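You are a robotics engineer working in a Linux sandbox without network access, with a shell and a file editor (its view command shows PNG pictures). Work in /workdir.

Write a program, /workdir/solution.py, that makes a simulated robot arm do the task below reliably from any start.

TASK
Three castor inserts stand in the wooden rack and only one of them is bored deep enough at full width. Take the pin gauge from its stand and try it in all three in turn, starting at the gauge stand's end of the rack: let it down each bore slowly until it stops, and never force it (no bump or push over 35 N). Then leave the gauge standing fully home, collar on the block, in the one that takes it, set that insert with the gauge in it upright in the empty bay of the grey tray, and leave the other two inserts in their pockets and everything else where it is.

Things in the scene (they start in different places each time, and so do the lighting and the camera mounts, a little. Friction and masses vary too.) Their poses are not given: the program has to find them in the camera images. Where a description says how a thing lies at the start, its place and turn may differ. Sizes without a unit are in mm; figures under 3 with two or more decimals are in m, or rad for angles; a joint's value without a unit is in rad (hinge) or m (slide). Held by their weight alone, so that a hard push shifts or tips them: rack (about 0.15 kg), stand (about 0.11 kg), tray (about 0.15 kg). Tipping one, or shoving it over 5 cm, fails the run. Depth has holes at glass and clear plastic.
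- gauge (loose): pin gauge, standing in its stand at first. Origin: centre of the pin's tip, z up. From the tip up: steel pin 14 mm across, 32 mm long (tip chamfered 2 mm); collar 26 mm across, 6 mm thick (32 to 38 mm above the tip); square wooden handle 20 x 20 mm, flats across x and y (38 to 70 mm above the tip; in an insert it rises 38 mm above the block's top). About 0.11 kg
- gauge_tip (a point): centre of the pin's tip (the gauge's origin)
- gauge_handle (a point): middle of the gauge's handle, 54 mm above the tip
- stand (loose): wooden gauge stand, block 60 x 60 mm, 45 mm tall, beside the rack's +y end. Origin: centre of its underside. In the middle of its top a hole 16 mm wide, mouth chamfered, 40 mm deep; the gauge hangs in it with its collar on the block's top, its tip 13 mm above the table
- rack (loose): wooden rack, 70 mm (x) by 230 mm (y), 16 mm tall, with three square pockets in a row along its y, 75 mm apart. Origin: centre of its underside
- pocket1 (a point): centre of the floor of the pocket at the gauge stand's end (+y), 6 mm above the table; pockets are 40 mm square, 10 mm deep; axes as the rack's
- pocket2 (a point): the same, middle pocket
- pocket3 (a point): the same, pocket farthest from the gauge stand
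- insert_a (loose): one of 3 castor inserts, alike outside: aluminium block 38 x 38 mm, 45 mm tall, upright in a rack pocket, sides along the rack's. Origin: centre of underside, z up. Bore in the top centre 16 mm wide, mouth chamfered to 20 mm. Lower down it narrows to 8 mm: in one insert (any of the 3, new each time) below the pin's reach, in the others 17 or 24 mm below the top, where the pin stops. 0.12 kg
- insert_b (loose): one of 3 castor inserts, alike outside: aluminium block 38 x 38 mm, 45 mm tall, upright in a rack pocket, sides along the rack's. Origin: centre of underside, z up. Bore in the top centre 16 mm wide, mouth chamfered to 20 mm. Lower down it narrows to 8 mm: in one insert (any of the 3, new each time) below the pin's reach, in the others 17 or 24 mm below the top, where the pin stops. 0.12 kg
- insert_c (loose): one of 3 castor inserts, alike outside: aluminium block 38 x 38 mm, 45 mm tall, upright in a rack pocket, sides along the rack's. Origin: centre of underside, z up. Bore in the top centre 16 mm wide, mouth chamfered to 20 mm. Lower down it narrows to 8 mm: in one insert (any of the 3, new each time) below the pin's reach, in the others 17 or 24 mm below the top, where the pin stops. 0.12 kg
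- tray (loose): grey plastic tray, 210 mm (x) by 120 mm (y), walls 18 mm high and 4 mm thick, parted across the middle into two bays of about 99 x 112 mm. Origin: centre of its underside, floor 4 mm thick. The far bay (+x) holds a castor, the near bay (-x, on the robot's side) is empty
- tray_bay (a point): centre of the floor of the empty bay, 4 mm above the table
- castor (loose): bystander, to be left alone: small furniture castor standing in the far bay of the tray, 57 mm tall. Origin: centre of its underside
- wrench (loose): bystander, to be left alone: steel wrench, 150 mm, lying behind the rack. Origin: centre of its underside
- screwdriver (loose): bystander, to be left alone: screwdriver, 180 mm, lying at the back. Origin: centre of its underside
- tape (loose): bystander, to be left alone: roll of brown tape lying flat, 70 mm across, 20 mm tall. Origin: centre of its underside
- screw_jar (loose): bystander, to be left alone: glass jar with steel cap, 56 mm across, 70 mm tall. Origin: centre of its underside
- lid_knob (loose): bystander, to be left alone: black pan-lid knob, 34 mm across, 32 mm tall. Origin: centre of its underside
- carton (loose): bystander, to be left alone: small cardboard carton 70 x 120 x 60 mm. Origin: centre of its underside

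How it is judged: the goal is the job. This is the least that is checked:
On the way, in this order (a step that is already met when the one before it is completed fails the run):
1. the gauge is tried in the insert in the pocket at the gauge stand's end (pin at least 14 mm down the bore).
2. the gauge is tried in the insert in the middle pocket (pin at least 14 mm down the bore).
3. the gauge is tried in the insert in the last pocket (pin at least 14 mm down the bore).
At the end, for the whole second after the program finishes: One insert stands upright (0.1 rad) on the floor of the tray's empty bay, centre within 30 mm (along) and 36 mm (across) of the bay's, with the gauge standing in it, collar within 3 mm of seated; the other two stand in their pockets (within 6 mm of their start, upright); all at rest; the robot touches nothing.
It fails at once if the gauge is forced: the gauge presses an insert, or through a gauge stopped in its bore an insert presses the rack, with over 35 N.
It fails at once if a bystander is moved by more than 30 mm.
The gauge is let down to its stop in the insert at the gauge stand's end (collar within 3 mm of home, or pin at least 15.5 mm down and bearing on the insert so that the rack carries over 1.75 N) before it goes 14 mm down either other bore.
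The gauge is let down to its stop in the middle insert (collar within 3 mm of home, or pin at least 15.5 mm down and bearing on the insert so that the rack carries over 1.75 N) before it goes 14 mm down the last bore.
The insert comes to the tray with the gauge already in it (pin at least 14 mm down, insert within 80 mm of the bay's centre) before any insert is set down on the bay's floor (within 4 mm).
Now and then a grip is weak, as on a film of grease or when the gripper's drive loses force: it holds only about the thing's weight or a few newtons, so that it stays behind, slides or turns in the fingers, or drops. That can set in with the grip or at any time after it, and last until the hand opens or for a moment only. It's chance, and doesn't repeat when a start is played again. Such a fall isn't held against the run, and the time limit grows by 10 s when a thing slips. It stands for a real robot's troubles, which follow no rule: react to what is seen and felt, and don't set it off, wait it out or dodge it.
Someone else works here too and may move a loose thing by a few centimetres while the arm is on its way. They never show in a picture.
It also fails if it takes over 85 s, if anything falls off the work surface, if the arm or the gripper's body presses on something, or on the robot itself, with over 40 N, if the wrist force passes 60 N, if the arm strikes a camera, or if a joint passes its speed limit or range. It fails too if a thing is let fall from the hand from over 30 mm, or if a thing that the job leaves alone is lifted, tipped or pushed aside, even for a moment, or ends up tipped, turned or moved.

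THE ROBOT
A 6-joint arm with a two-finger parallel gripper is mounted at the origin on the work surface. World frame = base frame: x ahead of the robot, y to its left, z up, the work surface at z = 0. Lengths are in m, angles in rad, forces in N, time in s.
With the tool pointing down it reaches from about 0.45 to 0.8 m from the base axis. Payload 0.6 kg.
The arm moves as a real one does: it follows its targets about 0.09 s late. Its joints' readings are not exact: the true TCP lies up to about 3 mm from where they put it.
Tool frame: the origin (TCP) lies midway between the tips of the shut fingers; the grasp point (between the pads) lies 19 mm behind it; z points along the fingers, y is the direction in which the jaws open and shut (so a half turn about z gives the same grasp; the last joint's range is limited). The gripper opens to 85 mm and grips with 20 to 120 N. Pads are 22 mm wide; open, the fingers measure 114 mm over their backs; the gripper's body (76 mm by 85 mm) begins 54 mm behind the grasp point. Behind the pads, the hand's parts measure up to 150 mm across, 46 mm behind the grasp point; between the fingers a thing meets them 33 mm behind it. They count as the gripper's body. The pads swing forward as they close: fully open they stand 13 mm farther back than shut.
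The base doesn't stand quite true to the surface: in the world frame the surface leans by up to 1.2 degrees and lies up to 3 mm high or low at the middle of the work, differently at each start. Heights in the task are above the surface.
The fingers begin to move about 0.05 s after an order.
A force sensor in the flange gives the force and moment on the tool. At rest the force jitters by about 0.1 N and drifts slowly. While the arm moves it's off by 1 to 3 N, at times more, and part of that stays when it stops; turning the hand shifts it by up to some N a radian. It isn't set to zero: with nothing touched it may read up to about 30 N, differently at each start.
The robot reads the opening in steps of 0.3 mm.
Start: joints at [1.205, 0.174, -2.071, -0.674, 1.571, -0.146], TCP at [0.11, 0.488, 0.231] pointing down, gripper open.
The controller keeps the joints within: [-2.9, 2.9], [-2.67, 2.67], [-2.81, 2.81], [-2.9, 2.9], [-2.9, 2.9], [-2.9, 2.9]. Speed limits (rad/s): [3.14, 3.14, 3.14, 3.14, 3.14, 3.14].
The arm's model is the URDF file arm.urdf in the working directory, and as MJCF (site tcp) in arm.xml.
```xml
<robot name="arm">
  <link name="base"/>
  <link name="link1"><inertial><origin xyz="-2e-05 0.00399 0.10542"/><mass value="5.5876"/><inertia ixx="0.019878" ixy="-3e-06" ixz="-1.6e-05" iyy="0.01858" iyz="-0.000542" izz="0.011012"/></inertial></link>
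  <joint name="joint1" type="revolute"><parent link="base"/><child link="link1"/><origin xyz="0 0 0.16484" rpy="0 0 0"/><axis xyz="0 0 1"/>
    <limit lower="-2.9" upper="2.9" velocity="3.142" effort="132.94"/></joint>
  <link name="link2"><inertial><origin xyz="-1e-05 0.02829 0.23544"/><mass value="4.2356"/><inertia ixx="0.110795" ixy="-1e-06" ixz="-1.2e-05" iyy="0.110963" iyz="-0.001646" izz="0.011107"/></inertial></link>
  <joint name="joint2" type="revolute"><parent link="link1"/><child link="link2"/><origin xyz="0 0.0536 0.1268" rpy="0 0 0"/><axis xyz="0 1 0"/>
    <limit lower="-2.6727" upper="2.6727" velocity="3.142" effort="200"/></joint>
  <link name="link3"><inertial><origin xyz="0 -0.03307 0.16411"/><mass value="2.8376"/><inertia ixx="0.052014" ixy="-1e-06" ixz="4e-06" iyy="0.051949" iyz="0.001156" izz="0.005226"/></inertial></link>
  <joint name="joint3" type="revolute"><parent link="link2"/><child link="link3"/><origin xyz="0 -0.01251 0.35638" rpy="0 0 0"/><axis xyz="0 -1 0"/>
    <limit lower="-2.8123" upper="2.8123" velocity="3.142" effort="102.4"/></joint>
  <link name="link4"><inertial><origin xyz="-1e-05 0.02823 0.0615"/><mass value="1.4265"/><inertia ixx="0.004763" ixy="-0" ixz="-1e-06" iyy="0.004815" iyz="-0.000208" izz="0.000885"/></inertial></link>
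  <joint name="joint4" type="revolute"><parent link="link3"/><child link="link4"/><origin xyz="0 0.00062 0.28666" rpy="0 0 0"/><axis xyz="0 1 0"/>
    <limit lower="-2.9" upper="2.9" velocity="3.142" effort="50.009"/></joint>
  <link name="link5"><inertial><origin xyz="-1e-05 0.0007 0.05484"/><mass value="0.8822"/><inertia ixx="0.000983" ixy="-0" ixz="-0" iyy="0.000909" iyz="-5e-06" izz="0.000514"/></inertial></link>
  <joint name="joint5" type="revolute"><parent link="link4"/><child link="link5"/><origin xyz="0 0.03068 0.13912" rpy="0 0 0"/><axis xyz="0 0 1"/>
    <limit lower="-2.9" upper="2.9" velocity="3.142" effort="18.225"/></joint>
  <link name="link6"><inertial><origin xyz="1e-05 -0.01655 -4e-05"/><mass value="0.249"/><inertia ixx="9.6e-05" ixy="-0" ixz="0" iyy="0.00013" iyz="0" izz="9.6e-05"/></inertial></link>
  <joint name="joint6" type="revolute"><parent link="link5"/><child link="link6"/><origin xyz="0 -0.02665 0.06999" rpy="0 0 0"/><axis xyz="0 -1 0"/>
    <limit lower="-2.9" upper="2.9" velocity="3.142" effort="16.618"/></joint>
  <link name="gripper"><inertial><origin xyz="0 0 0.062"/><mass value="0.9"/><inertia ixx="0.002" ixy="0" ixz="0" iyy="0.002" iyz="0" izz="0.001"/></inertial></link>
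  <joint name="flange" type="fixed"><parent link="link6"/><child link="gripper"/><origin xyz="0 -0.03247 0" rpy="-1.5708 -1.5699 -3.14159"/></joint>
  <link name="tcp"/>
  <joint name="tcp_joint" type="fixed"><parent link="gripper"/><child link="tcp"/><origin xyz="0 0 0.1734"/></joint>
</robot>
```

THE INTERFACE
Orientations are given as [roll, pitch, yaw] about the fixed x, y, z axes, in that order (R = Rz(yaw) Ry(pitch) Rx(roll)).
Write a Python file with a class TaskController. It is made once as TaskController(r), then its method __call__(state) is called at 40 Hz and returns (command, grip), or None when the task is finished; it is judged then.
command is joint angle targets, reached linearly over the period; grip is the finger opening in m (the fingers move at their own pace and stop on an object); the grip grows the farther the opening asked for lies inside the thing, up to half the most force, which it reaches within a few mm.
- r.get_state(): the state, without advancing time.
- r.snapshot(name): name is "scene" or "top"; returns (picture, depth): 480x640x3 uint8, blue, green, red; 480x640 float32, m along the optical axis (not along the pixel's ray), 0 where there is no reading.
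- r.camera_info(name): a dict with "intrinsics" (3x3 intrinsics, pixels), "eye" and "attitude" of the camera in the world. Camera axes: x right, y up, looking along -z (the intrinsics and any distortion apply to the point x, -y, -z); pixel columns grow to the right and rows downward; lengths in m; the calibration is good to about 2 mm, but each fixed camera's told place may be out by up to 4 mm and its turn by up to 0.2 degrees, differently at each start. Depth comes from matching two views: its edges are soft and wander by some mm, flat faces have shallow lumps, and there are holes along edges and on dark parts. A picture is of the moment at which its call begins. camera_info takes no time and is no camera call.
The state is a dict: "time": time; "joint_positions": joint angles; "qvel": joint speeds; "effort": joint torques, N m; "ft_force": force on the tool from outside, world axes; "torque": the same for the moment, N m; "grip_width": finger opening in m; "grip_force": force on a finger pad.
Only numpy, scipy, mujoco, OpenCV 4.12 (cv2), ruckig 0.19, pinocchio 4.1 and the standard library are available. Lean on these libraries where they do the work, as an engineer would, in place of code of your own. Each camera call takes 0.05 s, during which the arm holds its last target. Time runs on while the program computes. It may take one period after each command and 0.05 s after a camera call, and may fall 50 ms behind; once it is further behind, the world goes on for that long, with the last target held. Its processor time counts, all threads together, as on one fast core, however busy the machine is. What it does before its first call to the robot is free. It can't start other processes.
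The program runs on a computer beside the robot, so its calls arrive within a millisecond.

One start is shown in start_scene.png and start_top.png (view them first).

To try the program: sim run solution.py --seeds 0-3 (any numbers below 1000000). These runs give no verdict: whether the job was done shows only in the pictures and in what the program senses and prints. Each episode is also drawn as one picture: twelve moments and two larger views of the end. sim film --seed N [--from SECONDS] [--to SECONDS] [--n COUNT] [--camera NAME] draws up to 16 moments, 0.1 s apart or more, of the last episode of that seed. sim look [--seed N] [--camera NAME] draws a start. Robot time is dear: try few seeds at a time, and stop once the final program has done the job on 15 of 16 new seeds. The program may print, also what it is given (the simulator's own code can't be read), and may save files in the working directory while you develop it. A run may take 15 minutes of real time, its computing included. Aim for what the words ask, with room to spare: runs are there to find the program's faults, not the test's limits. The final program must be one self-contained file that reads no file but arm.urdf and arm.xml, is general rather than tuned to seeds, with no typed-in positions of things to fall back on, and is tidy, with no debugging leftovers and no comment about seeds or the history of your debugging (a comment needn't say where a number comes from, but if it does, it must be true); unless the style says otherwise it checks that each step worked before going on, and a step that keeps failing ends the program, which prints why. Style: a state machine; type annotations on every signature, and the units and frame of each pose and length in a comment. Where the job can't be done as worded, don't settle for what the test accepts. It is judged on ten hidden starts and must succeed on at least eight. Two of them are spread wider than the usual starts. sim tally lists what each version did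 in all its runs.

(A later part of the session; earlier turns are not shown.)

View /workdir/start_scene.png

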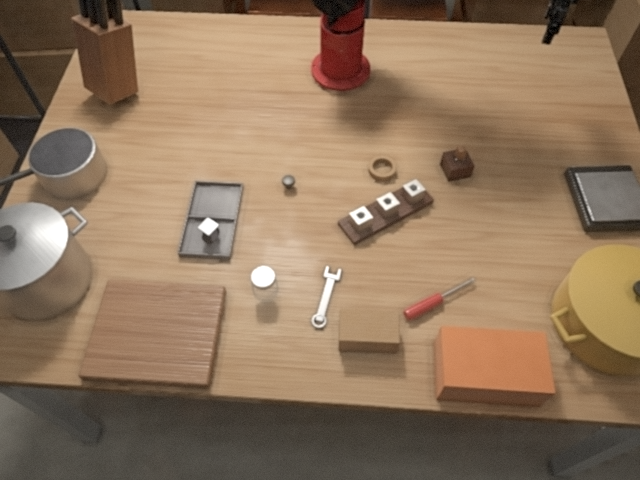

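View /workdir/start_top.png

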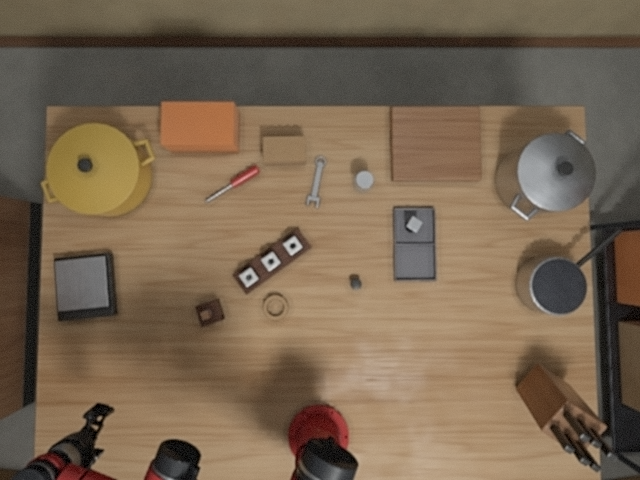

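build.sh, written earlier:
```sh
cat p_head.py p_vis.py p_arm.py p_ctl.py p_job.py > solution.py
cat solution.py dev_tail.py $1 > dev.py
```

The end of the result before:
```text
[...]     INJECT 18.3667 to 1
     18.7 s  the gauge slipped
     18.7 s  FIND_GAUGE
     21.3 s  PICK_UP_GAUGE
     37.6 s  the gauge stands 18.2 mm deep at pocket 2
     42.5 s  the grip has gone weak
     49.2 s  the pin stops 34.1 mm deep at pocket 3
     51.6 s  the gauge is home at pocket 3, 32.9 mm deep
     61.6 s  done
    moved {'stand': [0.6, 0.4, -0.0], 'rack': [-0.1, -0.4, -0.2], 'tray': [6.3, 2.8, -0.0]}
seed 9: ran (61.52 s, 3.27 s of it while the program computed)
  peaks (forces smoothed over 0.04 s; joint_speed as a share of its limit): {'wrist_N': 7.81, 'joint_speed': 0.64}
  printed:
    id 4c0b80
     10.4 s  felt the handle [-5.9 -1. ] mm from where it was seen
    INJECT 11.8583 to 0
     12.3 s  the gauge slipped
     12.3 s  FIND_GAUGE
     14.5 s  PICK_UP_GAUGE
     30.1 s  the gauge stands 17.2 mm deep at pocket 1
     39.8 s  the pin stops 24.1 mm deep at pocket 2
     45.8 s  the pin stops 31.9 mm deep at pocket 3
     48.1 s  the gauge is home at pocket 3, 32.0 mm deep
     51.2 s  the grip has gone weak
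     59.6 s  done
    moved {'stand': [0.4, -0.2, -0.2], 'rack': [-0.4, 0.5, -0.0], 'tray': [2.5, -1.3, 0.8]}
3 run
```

```bash
cd /workdir; md5sum solution.py; sim run solution.py --seeds 1000-1007 > f1.txt; grep -vE ' s  (SURVEY|CHOOSE|TRY_BORE|CHECK_HOME|INSPECT|TAKE_GAUGE|TAKE_INSERT|CARRY)$|printed' f1.txt | sed 's/(forces smoothed.*limit)//'
```

```text
797128b66203a8c603d5a1a935405dc7  solution.py
seed 1000: ran (44.21 s, 2.66 s of it while the program computed)
  peaks : {'wrist_N': 7.96, 'joint_speed': 0.64}
     10.9 s  felt the handle [-2.1  1.5] mm from where it was seen
     16.8 s  the pin stops 24.3 mm deep at pocket 1
     21.9 s  the pin stops 17.5 mm deep at pocket 2
     27.9 s  the pin stops 32.4 mm deep at pocket 3
     30.3 s  the gauge is home at pocket 3, 32.8 mm deep
     33.3 s  the grip has gone weak
     42.8 s  done
seed 1001: ran (48.73 s, 2.93 s of it while the program computed)
  peaks : {'wrist_N': 12.5, 'joint_speed': 0.64}
     10.9 s  felt the handle [-2.2  1.6] mm from where it was seen
     17.3 s  the pin stops 31.6 mm deep at pocket 1
     22.4 s  the pin stops 16.9 mm deep at pocket 2
     27.8 s  the pin stops 24.0 mm deep at pocket 3
     34.1 s  the rack has moved
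     34.1 s  the pin stops 31.6 mm deep at pocket 1
     36.5 s  the gauge is home at pocket 1, 31.5 mm deep
     47.2 s  done
seed 1002: ran (42.02 s, 2.67 s of it while the program computed)
  peaks : {'wrist_N': 7.62, 'joint_speed': 0.64}
     10.4 s  felt the handle [-1.1  0.8] mm from where it was seen
     16.4 s  the pin stops 24.5 mm deep at pocket 1
     21.5 s  the pin stops 17.6 mm deep at pocket 2
     27.7 s  the pin stops 32.5 mm deep at pocket 3
     30.1 s  the gauge is home at pocket 3, 32.6 mm deep
     40.5 s  done
seed 1003: ran (49.12 s, 2.89 s of it while the program computed)
  peaks : {'wrist_N': 7.99, 'joint_speed': 0.64}
     11.3 s  felt the handle [-1.8 -0.5] mm from where it was seen
     17.7 s  the pin stops 31.8 mm deep at pocket 1
     22.8 s  the pin stops 17.0 mm deep at pocket 2
     28.2 s  the pin stops 24.1 mm deep at pocket 3
     34.5 s  the pin stops 31.8 mm deep at pocket 1
     36.8 s  the gauge is home at pocket 1, 32.1 mm deep
     47.7 s  done
seed 1004: ran (48.73 s, 2.38 s of it while the program computed)
  peaks : {'wrist_N': 10.57, 'joint_speed': 0.64}
     10.1 s  felt the handle [-3.   2.3] mm from where it was seen
     16.4 s  the pin stops 32.0 mm deep at pocket 1
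     21.6 s  the pin stops 17.4 mm deep at pocket 2
     27.2 s  the pin stops 24.6 mm deep at pocket 3
     33.6 s  the pin stops 32.0 mm deep at pocket 1
     36.0 s  the gauge is home at pocket 1, 32.3 mm deep
     47.2 s  done
seed 1005: ran (41.89 s, 2.14 s of it while the program computed)
  peaks : {'wrist_N': 8.01, 'joint_speed': 0.64}
     11.0 s  felt the handle [-1.8  5.9] mm from where it was seen
     16.3 s  the pin stops 17.1 mm deep at pocket 1
     21.8 s  the pin stops 24.1 mm deep at pocket 2
     27.9 s  the pin stops 32.0 mm deep at pocket 3
     30.2 s  the gauge is home at pocket 3, 32.1 mm deep
     40.4 s  done
seed 1006: ran (47.98 s, 2.46 s of it while the program computed)
  peaks : {'wrist_N': 10.69, 'joint_speed': 0.64}
     10.5 s  felt the handle [-0.4  0. ] mm from where it was seen
     15.8 s  the pin stops 17.0 mm deep at pocket 1
     21.8 s  the pin stops 31.8 mm deep at pocket 2
     27.5 s  the pin stops 24.0 mm deep at pocket 3
     33.5 s  the pin stops 31.8 mm deep at pocket 2
     36.0 s  the gauge is home at pocket 2, 31.7 mm deep
     46.5 s  done
seed 1007: ran (56.47 s, 2.62 s of it while the program computed)
  peaks : {'wrist_N': 6.4, 'joint_speed': 0.64}
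     10.5 s  felt the handle [-0.6  2.6] mm from where it was seen
     16.2 s  the pin stops 24.3 mm deep at pocket 1
     22.5 s  the pin stops 35.1 mm deep at pocket 2
     22.5 s  the gauge may have slid or turned in the fingers
     26.9 s  the gauge stands 32.6 mm deep at pocket 2
     36.2 s  the pin stops 17.8 mm deep at pocket 3
     42.2 s  the pin stops 32.3 mm deep at pocket 2
     44.5 s  the gauge is home at pocket 2, 32.5 mm deep
     55.0 s  done
seed 1000 drawn, picture: /workdir/pics/film_63_1000.png
seed 1001 drawn, picture: /workdir/pics/film_63_1001.png
seed 1002 drawn, picture: /workdir/pics/film_63_1002.png
seed 1003 drawn, picture: /workdir/pics/film_63_1003.png
seed 1004 drawn, picture: /workdir/pics/film_63_1004.png
seed 1005 drawn, picture: /workdir/pics/film_63_1005.png
seed 1006 drawn, picture: /workdir/pics/film_63_1006.png
seed 1007 drawn, picture: /workdir/pics/film_63_1007.png
8 run
```

```bash
cd /workdir; sim run solution.py --seeds 1008-1015 > f2.txt; grep -vE ' s  (SURVEY|CHOOSE|TRY_BORE|CHECK_HOME|INSPECT|TAKE_GAUGE|TAKE_INSERT|CARRY)$|printed|drawn' f2.txt | sed 's/(forces smoothed.*limit)//'
python - <<'E'
import cv2,glob,numpy as np
for name,rng in(('v.png',range(1000,1008)),('v2.png',range(1008,1016))):
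    T=[]
    for s in rng:
        im=cv2.imread(glob.glob(f'pics/film_*_{s}.png')[0])
        a=cv2.resize(im[55:165,40:250],(400,210),interpolation=cv2.INTER_CUBIC);b=im[785:1005,680:1100]
        a=cv2.resize(a,(336,330));b=cv2.resize(b,(630,330),interpolation=cv2.INTER_CUBIC);a=cv2.resize(im[55:165,40:250],(336,176));a=np.vstack([a,np.zeros((154,336,3),np.uint8)])
        cv2.putText(a,f'{s} start | end',(5,220),0,.8,(255,255,255));T.append(np.hstack([a,b]))
    cv2.imwrite(name,np.vstack([np.hstack(T[i:i+2]) for i in range(0,8,2)]))
E
```

View /workdir/v.png

View /workdir/v2.png

```text
seed 1008: ran (43.21 s, 2.01 s of it while the program computed)
  peaks : {'wrist_N': 9.83, 'joint_speed': 0.64}
      9.8 s  felt the handle [-1.6 -0.6] mm from where it was seen
     15.7 s  the pin stops 24.8 mm deep at pocket 1
     20.8 s  the pin stops 18.0 mm deep at pocket 2
     26.9 s  the pin stops 33.0 mm deep at pocket 3
     29.3 s  the gauge is home at pocket 3, 32.9 mm deep
     32.7 s  the grip has gone weak
     41.8 s  done
seed 1009: ran (48.63 s, 2.77 s of it while the program computed)
  peaks : {'wrist_N': 6.05, 'joint_speed': 0.64}
     11.5 s  felt the handle [-3.9  1.1] mm from where it was seen
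     17.3 s  the pin stops 24.1 mm deep at pocket 1
     23.3 s  the pin stops 31.9 mm deep at pocket 2
     28.4 s  the pin stops 17.2 mm deep at pocket 3
     34.4 s  the pin stops 31.9 mm deep at pocket 2
     36.7 s  the gauge is home at pocket 2, 32.2 mm deep
     47.2 s  done
seed 1010: ran (41.63 s, 1.93 s of it while the program computed)
  peaks : {'wrist_N': 10.48, 'joint_speed': 0.64}
     10.2 s  felt the handle [ 1.1 -0.8] mm from where it was seen
     15.6 s  the pin stops 17.3 mm deep at pocket 1
     21.0 s  the pin stops 24.3 mm deep at pocket 2
     27.1 s  the pin stops 32.2 mm deep at pocket 3
     29.5 s  the gauge is home at pocket 3, 32.1 mm deep
     40.2 s  done
seed 1011: ran (48.98 s, 2.83 s of it while the program computed)
  peaks : {'wrist_N': 8.41, 'joint_speed': 0.64}
     10.9 s  felt the handle [-3.8  1.4] mm from where it was seen
     16.8 s  the pin stops 24.4 mm deep at pocket 1
     22.9 s  the pin stops 32.1 mm deep at pocket 2
     28.0 s  the pin stops 17.2 mm deep at pocket 3
     34.0 s  the pin stops 32.1 mm deep at pocket 2
     36.4 s  the gauge is home at pocket 2, 32.0 mm deep
     47.5 s  done
seed 1012: ran (50.03 s, 2.46 s of it while the program computed)
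  peaks : {'wrist_N': 9.14, 'joint_speed': 0.64}
     10.4 s  felt the handle [-2.4  2. ] mm from where it was seen
     16.8 s  the pin stops 26.4 mm deep at pocket 1
     22.1 s  the pin stops 20.8 mm deep at pocket 2
     22.1 s  the gauge may have slid or turned in the fingers
     25.6 s  the gauge stands 17.7 mm deep at pocket 2
     35.8 s  the pin stops 32.6 mm deep at pocket 3
     38.4 s  the gauge is home at pocket 3, 33.0 mm deep
     48.5 s  done
seed 1013: ran (49.95 s, 2.65 s of it while the program computed)
  peaks : {'wrist_N': 8.71, 'joint_speed': 0.64}
     10.7 s  felt the handle [-1.1  3.6] mm from where it was seen
     17.2 s  the pin stops 32.4 mm deep at pocket 1
     22.3 s  the pin stops 17.9 mm deep at pocket 2
     27.9 s  the pin stops 25.2 mm deep at pocket 3
     34.3 s  the pin stops 32.4 mm deep at pocket 1
     36.8 s  the gauge is home at pocket 1, 32.7 mm deep
     48.4 s  done
seed 1014: ran (43.87 s, 2.39 s of it while the program computed)
  peaks : {'wrist_N': 8.44, 'joint_speed': 0.64}
     10.8 s  felt the handle [-2.9  1. ] mm from where it was seen
     11.2 s  the grip has gone weak
     17.9 s  the pin stops 24.1 mm deep at pocket 1
     23.0 s  the pin stops 17.4 mm deep at pocket 2
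     29.0 s  the pin stops 32.5 mm deep at pocket 3
     31.6 s  the gauge is home at pocket 3, 33.3 mm deep
     42.5 s  done
seed 1015: ran (48.82 s, 2.84 s of it while the program computed)
  peaks : {'wrist_N': 9.33, 'joint_speed': 0.64}
     11.3 s  felt the handle [-0.2  1.6] mm from where it was seen
     16.6 s  the pin stops 17.0 mm deep at pocket 1
     22.6 s  the pin stops 31.9 mm deep at pocket 2
     28.3 s  the pin stops 24.2 mm deep at pocket 3
     34.4 s  the pin stops 31.9 mm deep at pocket 2
     36.7 s  the gauge is home at pocket 2, 32.1 mm deep
     47.4 s  done
8 run
```

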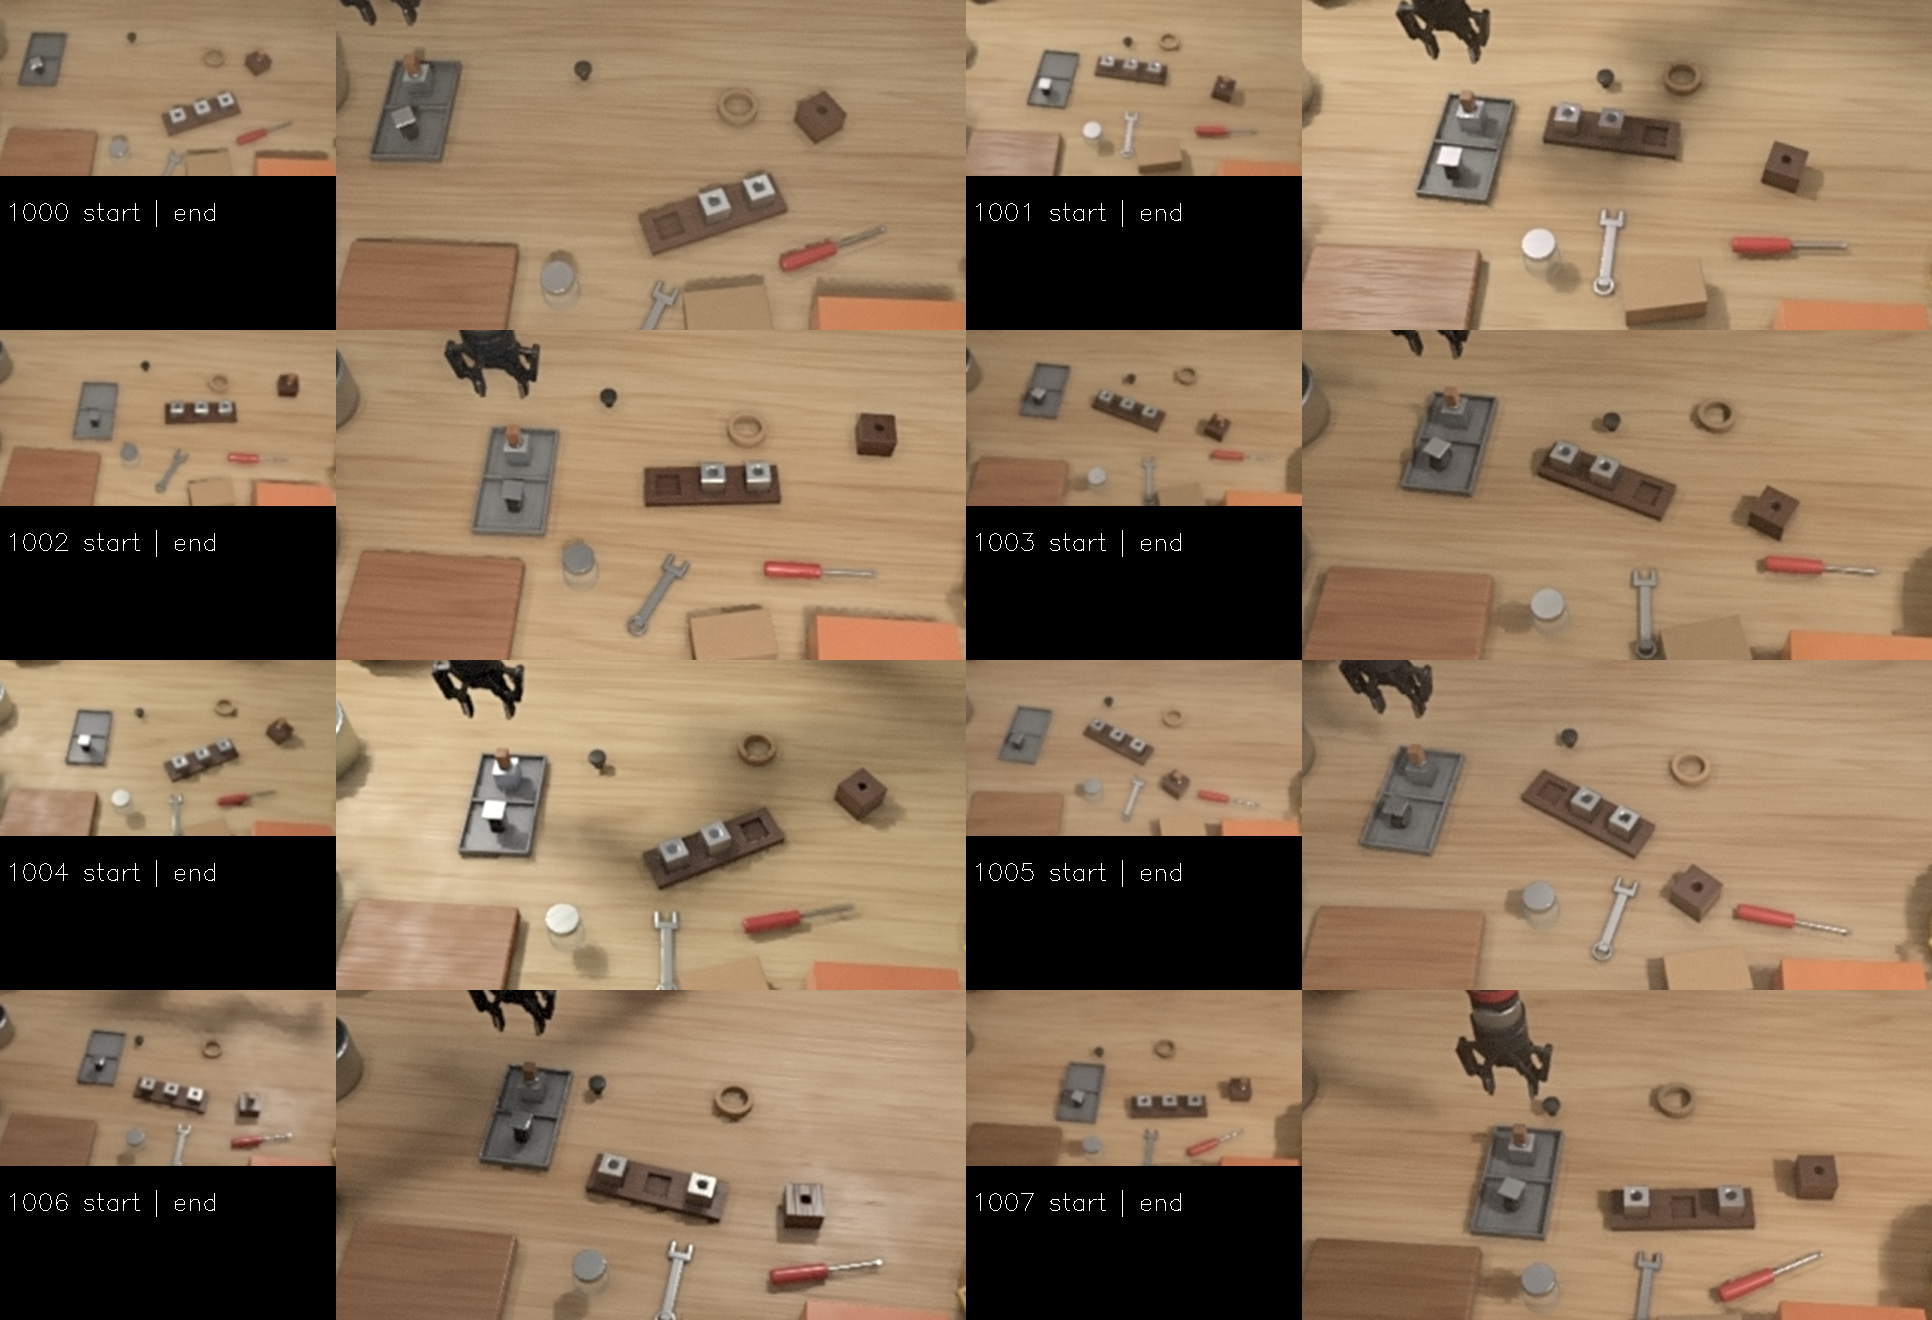

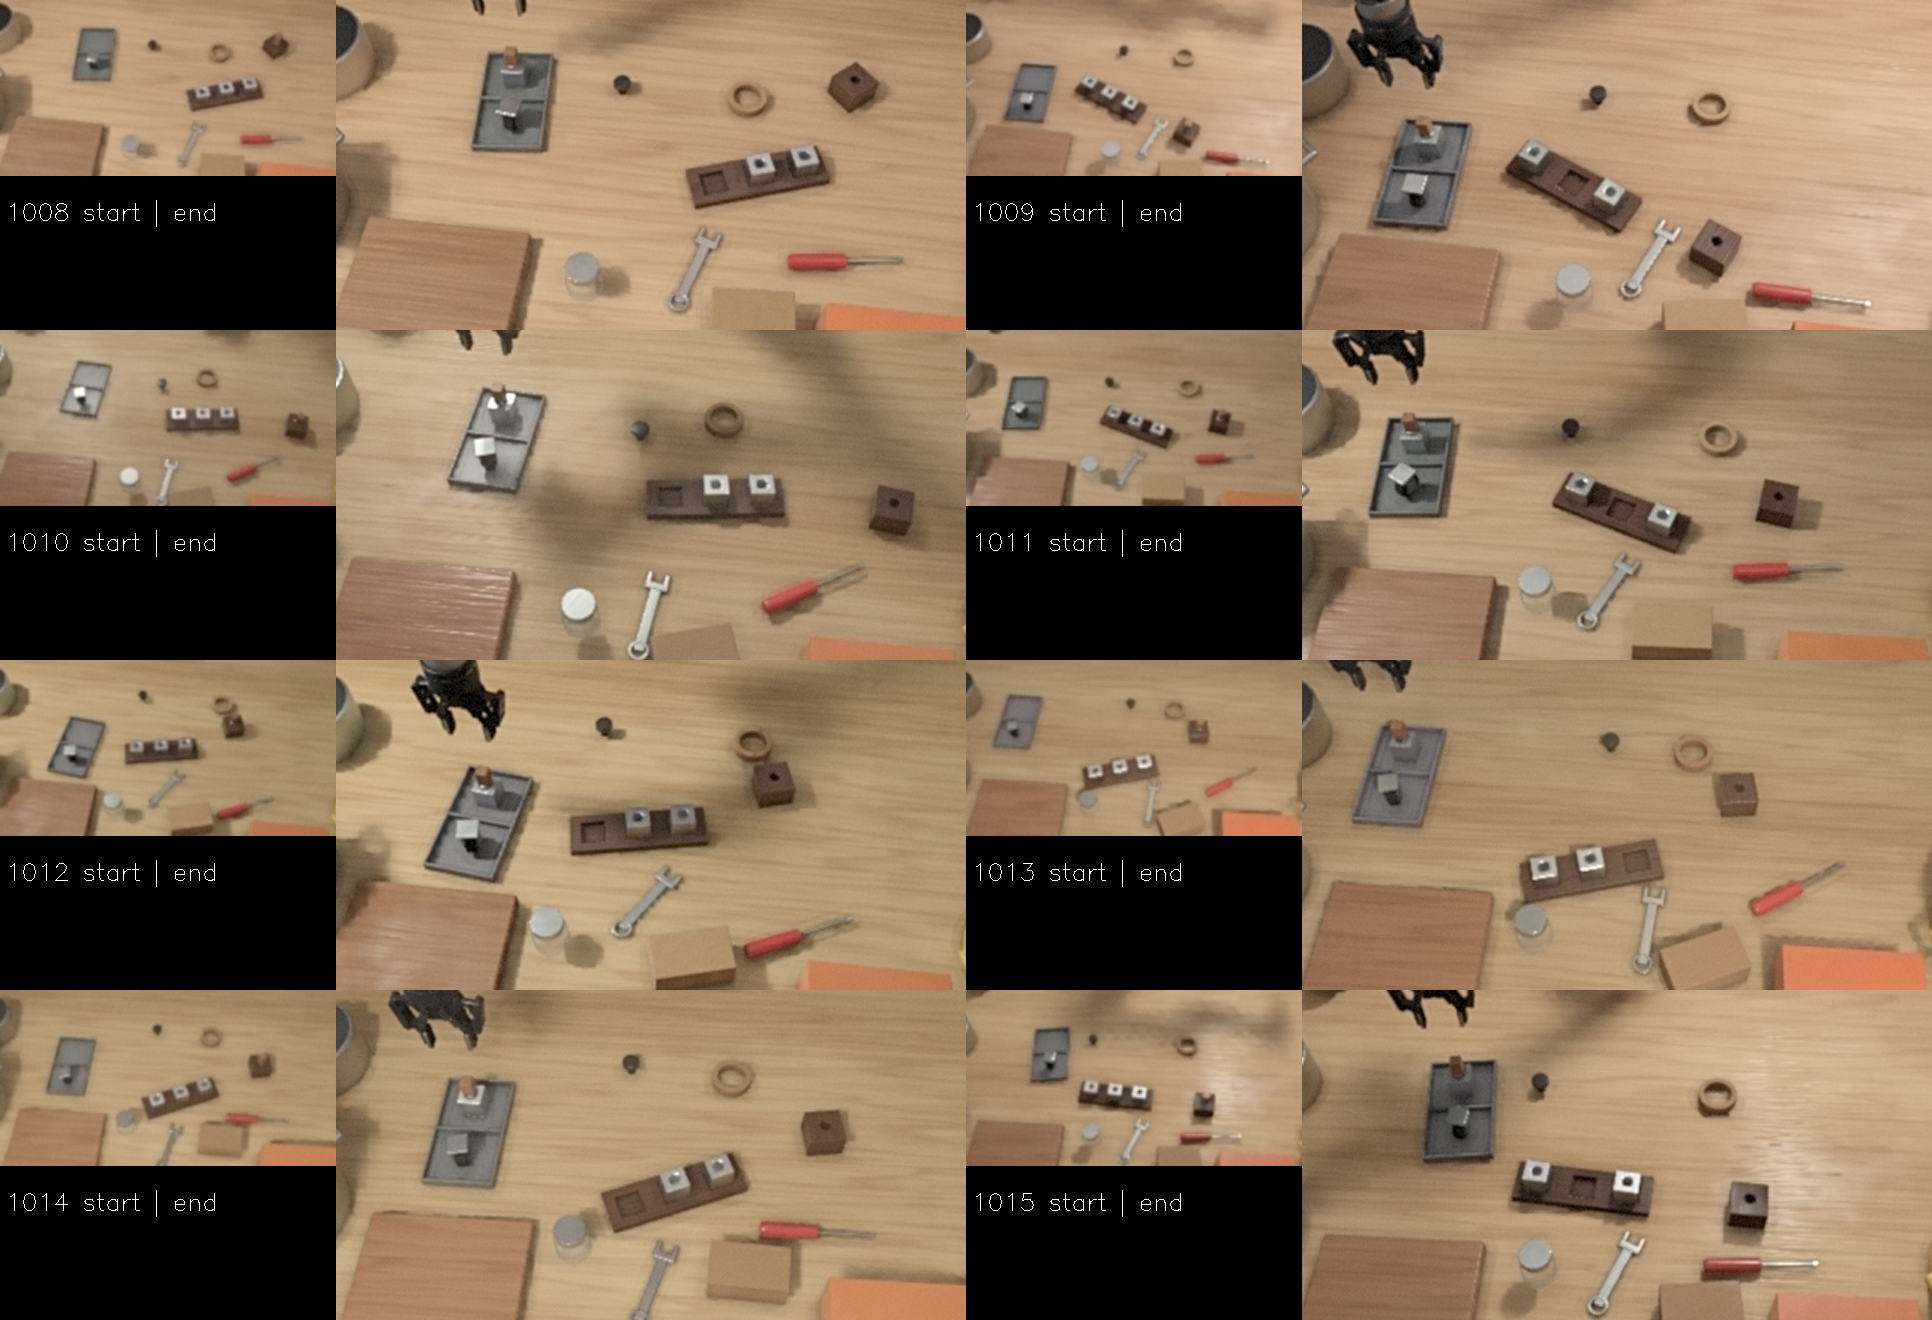

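```bash
cd /workdir; python - <<'E'
import ast
t=ast.parse(open('solution.py').read())
print('unannotated:',[f.name for f in ast.walk(t) if isinstance(f,ast.FunctionDef) and (f.returns is None or any(a.annotation is None for a in f.args.args if a.arg not in('self','cls')))])
E
grep -niE 'seed|debug|pickle|open\(' solution.py; md5sum solution.py; sim tally solution.py | tail -8; mkdir -p dev; mv p_*.py t[0-9_]*.py inj_*.py viz*.py dev.py dev_tail.py e_body.py exp.py cap.py plot.py build.sh v*.png f?.txt data dev/; rm -rf __pycache__; ls
```

```text
unannotated: []
797128b66203a8c603d5a1a935405dc7  solution.py
version 8, dev.py: 4 runs, on seeds 7,9,11-12; peak wrist force 10 N, highest fall 57 mm, largest shift of a thing to be left alone 394 mm
version 9, dev.py: 3 runs, on seeds 13-15; peak wrist force 11 N, highest fall 0 mm, largest shift of a thing to be left alone 526 mm
version 10, dev.py: 4 runs, on seeds 16-19; peak wrist force 22 N, highest fall 63 mm, largest shift of a thing to be left alone 411 mm
version 11, dev.py: 6 runs, on seeds 17,20-24; peak wrist force 10 N, highest fall 0 mm, largest shift of a thing to be left alone 477 mm
version 12, dev.py: 4 runs, on seeds 11-14; peak wrist force 12 N, highest fall 60 mm, largest shift of a thing to be left alone 528 mm
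version 13, dev.py: 3 runs, on seeds 25-27; peak wrist force 9 N, highest fall 26 mm, largest shift of a thing to be left alone 363 mm
version 14, dev.py: 3 runs, on seeds 9,26-27; peak wrist force 9 N, highest fall 24 mm, largest shift of a thing to be left alone 324 mm
version 15, solution.py as it stands: 16 runs, on seeds 1000-1015; peak wrist force 12 N, highest fall 0 mm, largest shift of a thing to be left alone 527 mm
arm.urdf
arm.xml
dev
pics
solution.py
start_scene.png
start_top.png
```

```bash
cd /workdir; sim tally; cd dev; cp ../solution.py ../arm.xml .; python - <<'E'
import pickle,numpy as np
for name,ids in(('v9',('fdd528','807ace','b2766a')),('v14',('4c0b80','e0b123','cfde8c'))):
    for id in ids:
        log,_=pickle.load(open(f'data/run_{id}.pkl','rb'));c=[l['p'] for l in log if l['tag']=='CARRY'];print(name,id,'carry distance mm',round(1e3*np.linalg.norm(c[0]-c[-1])))
E
rm -rf solution.py arm.xml __pycache__
```

```text
versions 1-3: 13 runs
version 4, dev.py: 3 runs, on seeds 1-3; peak wrist force 7 N, highest fall 0 mm, largest shift of a thing to be left alone 441 mm
version 5, dev.py: 4 runs, on seeds 2,4-6; peak wrist force 11 N, highest fall 0 mm, largest shift of a thing to be left alone 476 mm
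version 6, dev.py: 4 runs, on seeds 7-10; peak wrist force 8 N, highest fall 60 mm, largest shift of a thing to be left alone 2 mm
version 7, dev.py: 4 runs, on seeds 7-10; peak wrist force 10 N, highest fall 60 mm, largest shift of a thing to be left alone 453 mm
version 8, dev.py: 4 runs, on seeds 7,9,11-12; peak wrist force 10 N, highest fall 57 mm, largest shift of a thing to be left alone 394 mm
version 9, dev.py: 3 runs, on seeds 13-15; peak wrist force 11 N, highest fall 0 mm, largest shift of a thing to be left alone 526 mm
version 10, dev.py: 4 runs, on seeds 16-19; peak wrist force 22 N, highest fall 63 mm, largest shift of a thing to be left alone 411 mm
version 11, dev.py: 6 runs, on seeds 17,20-24; peak wrist force 10 N, highest fall 0 mm, largest shift of a thing to be left alone 477 mm
version 12, dev.py: 4 runs, on seeds 11-14; peak wrist force 12 N, highest fall 60 mm, largest shift of a thing to be left alone 528 mm
version 13, dev.py: 3 runs, on seeds 25-27; peak wrist force 9 N, highest fall 26 mm, largest shift of a thing to be left alone 363 mm
version 14, dev.py: 3 runs, on seeds 9,26-27; peak wrist force 9 N, highest fall 24 mm, largest shift of a thing to be left alone 324 mm
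version 15, solution.py as it stands: 16 runs, on seeds 1000-1015; peak wrist force 12 N, highest fall 0 mm, largest shift of a thing to be left alone 527 mm
v9 fdd528 carry distance mm 527
v9 807ace carry distance mm 371
v9 b2766a carry distance mm 232
v14 4c0b80 carry distance mm 324
v14 e0b123 carry distance mm 162
v14 cfde8c carry distance mm 176
```

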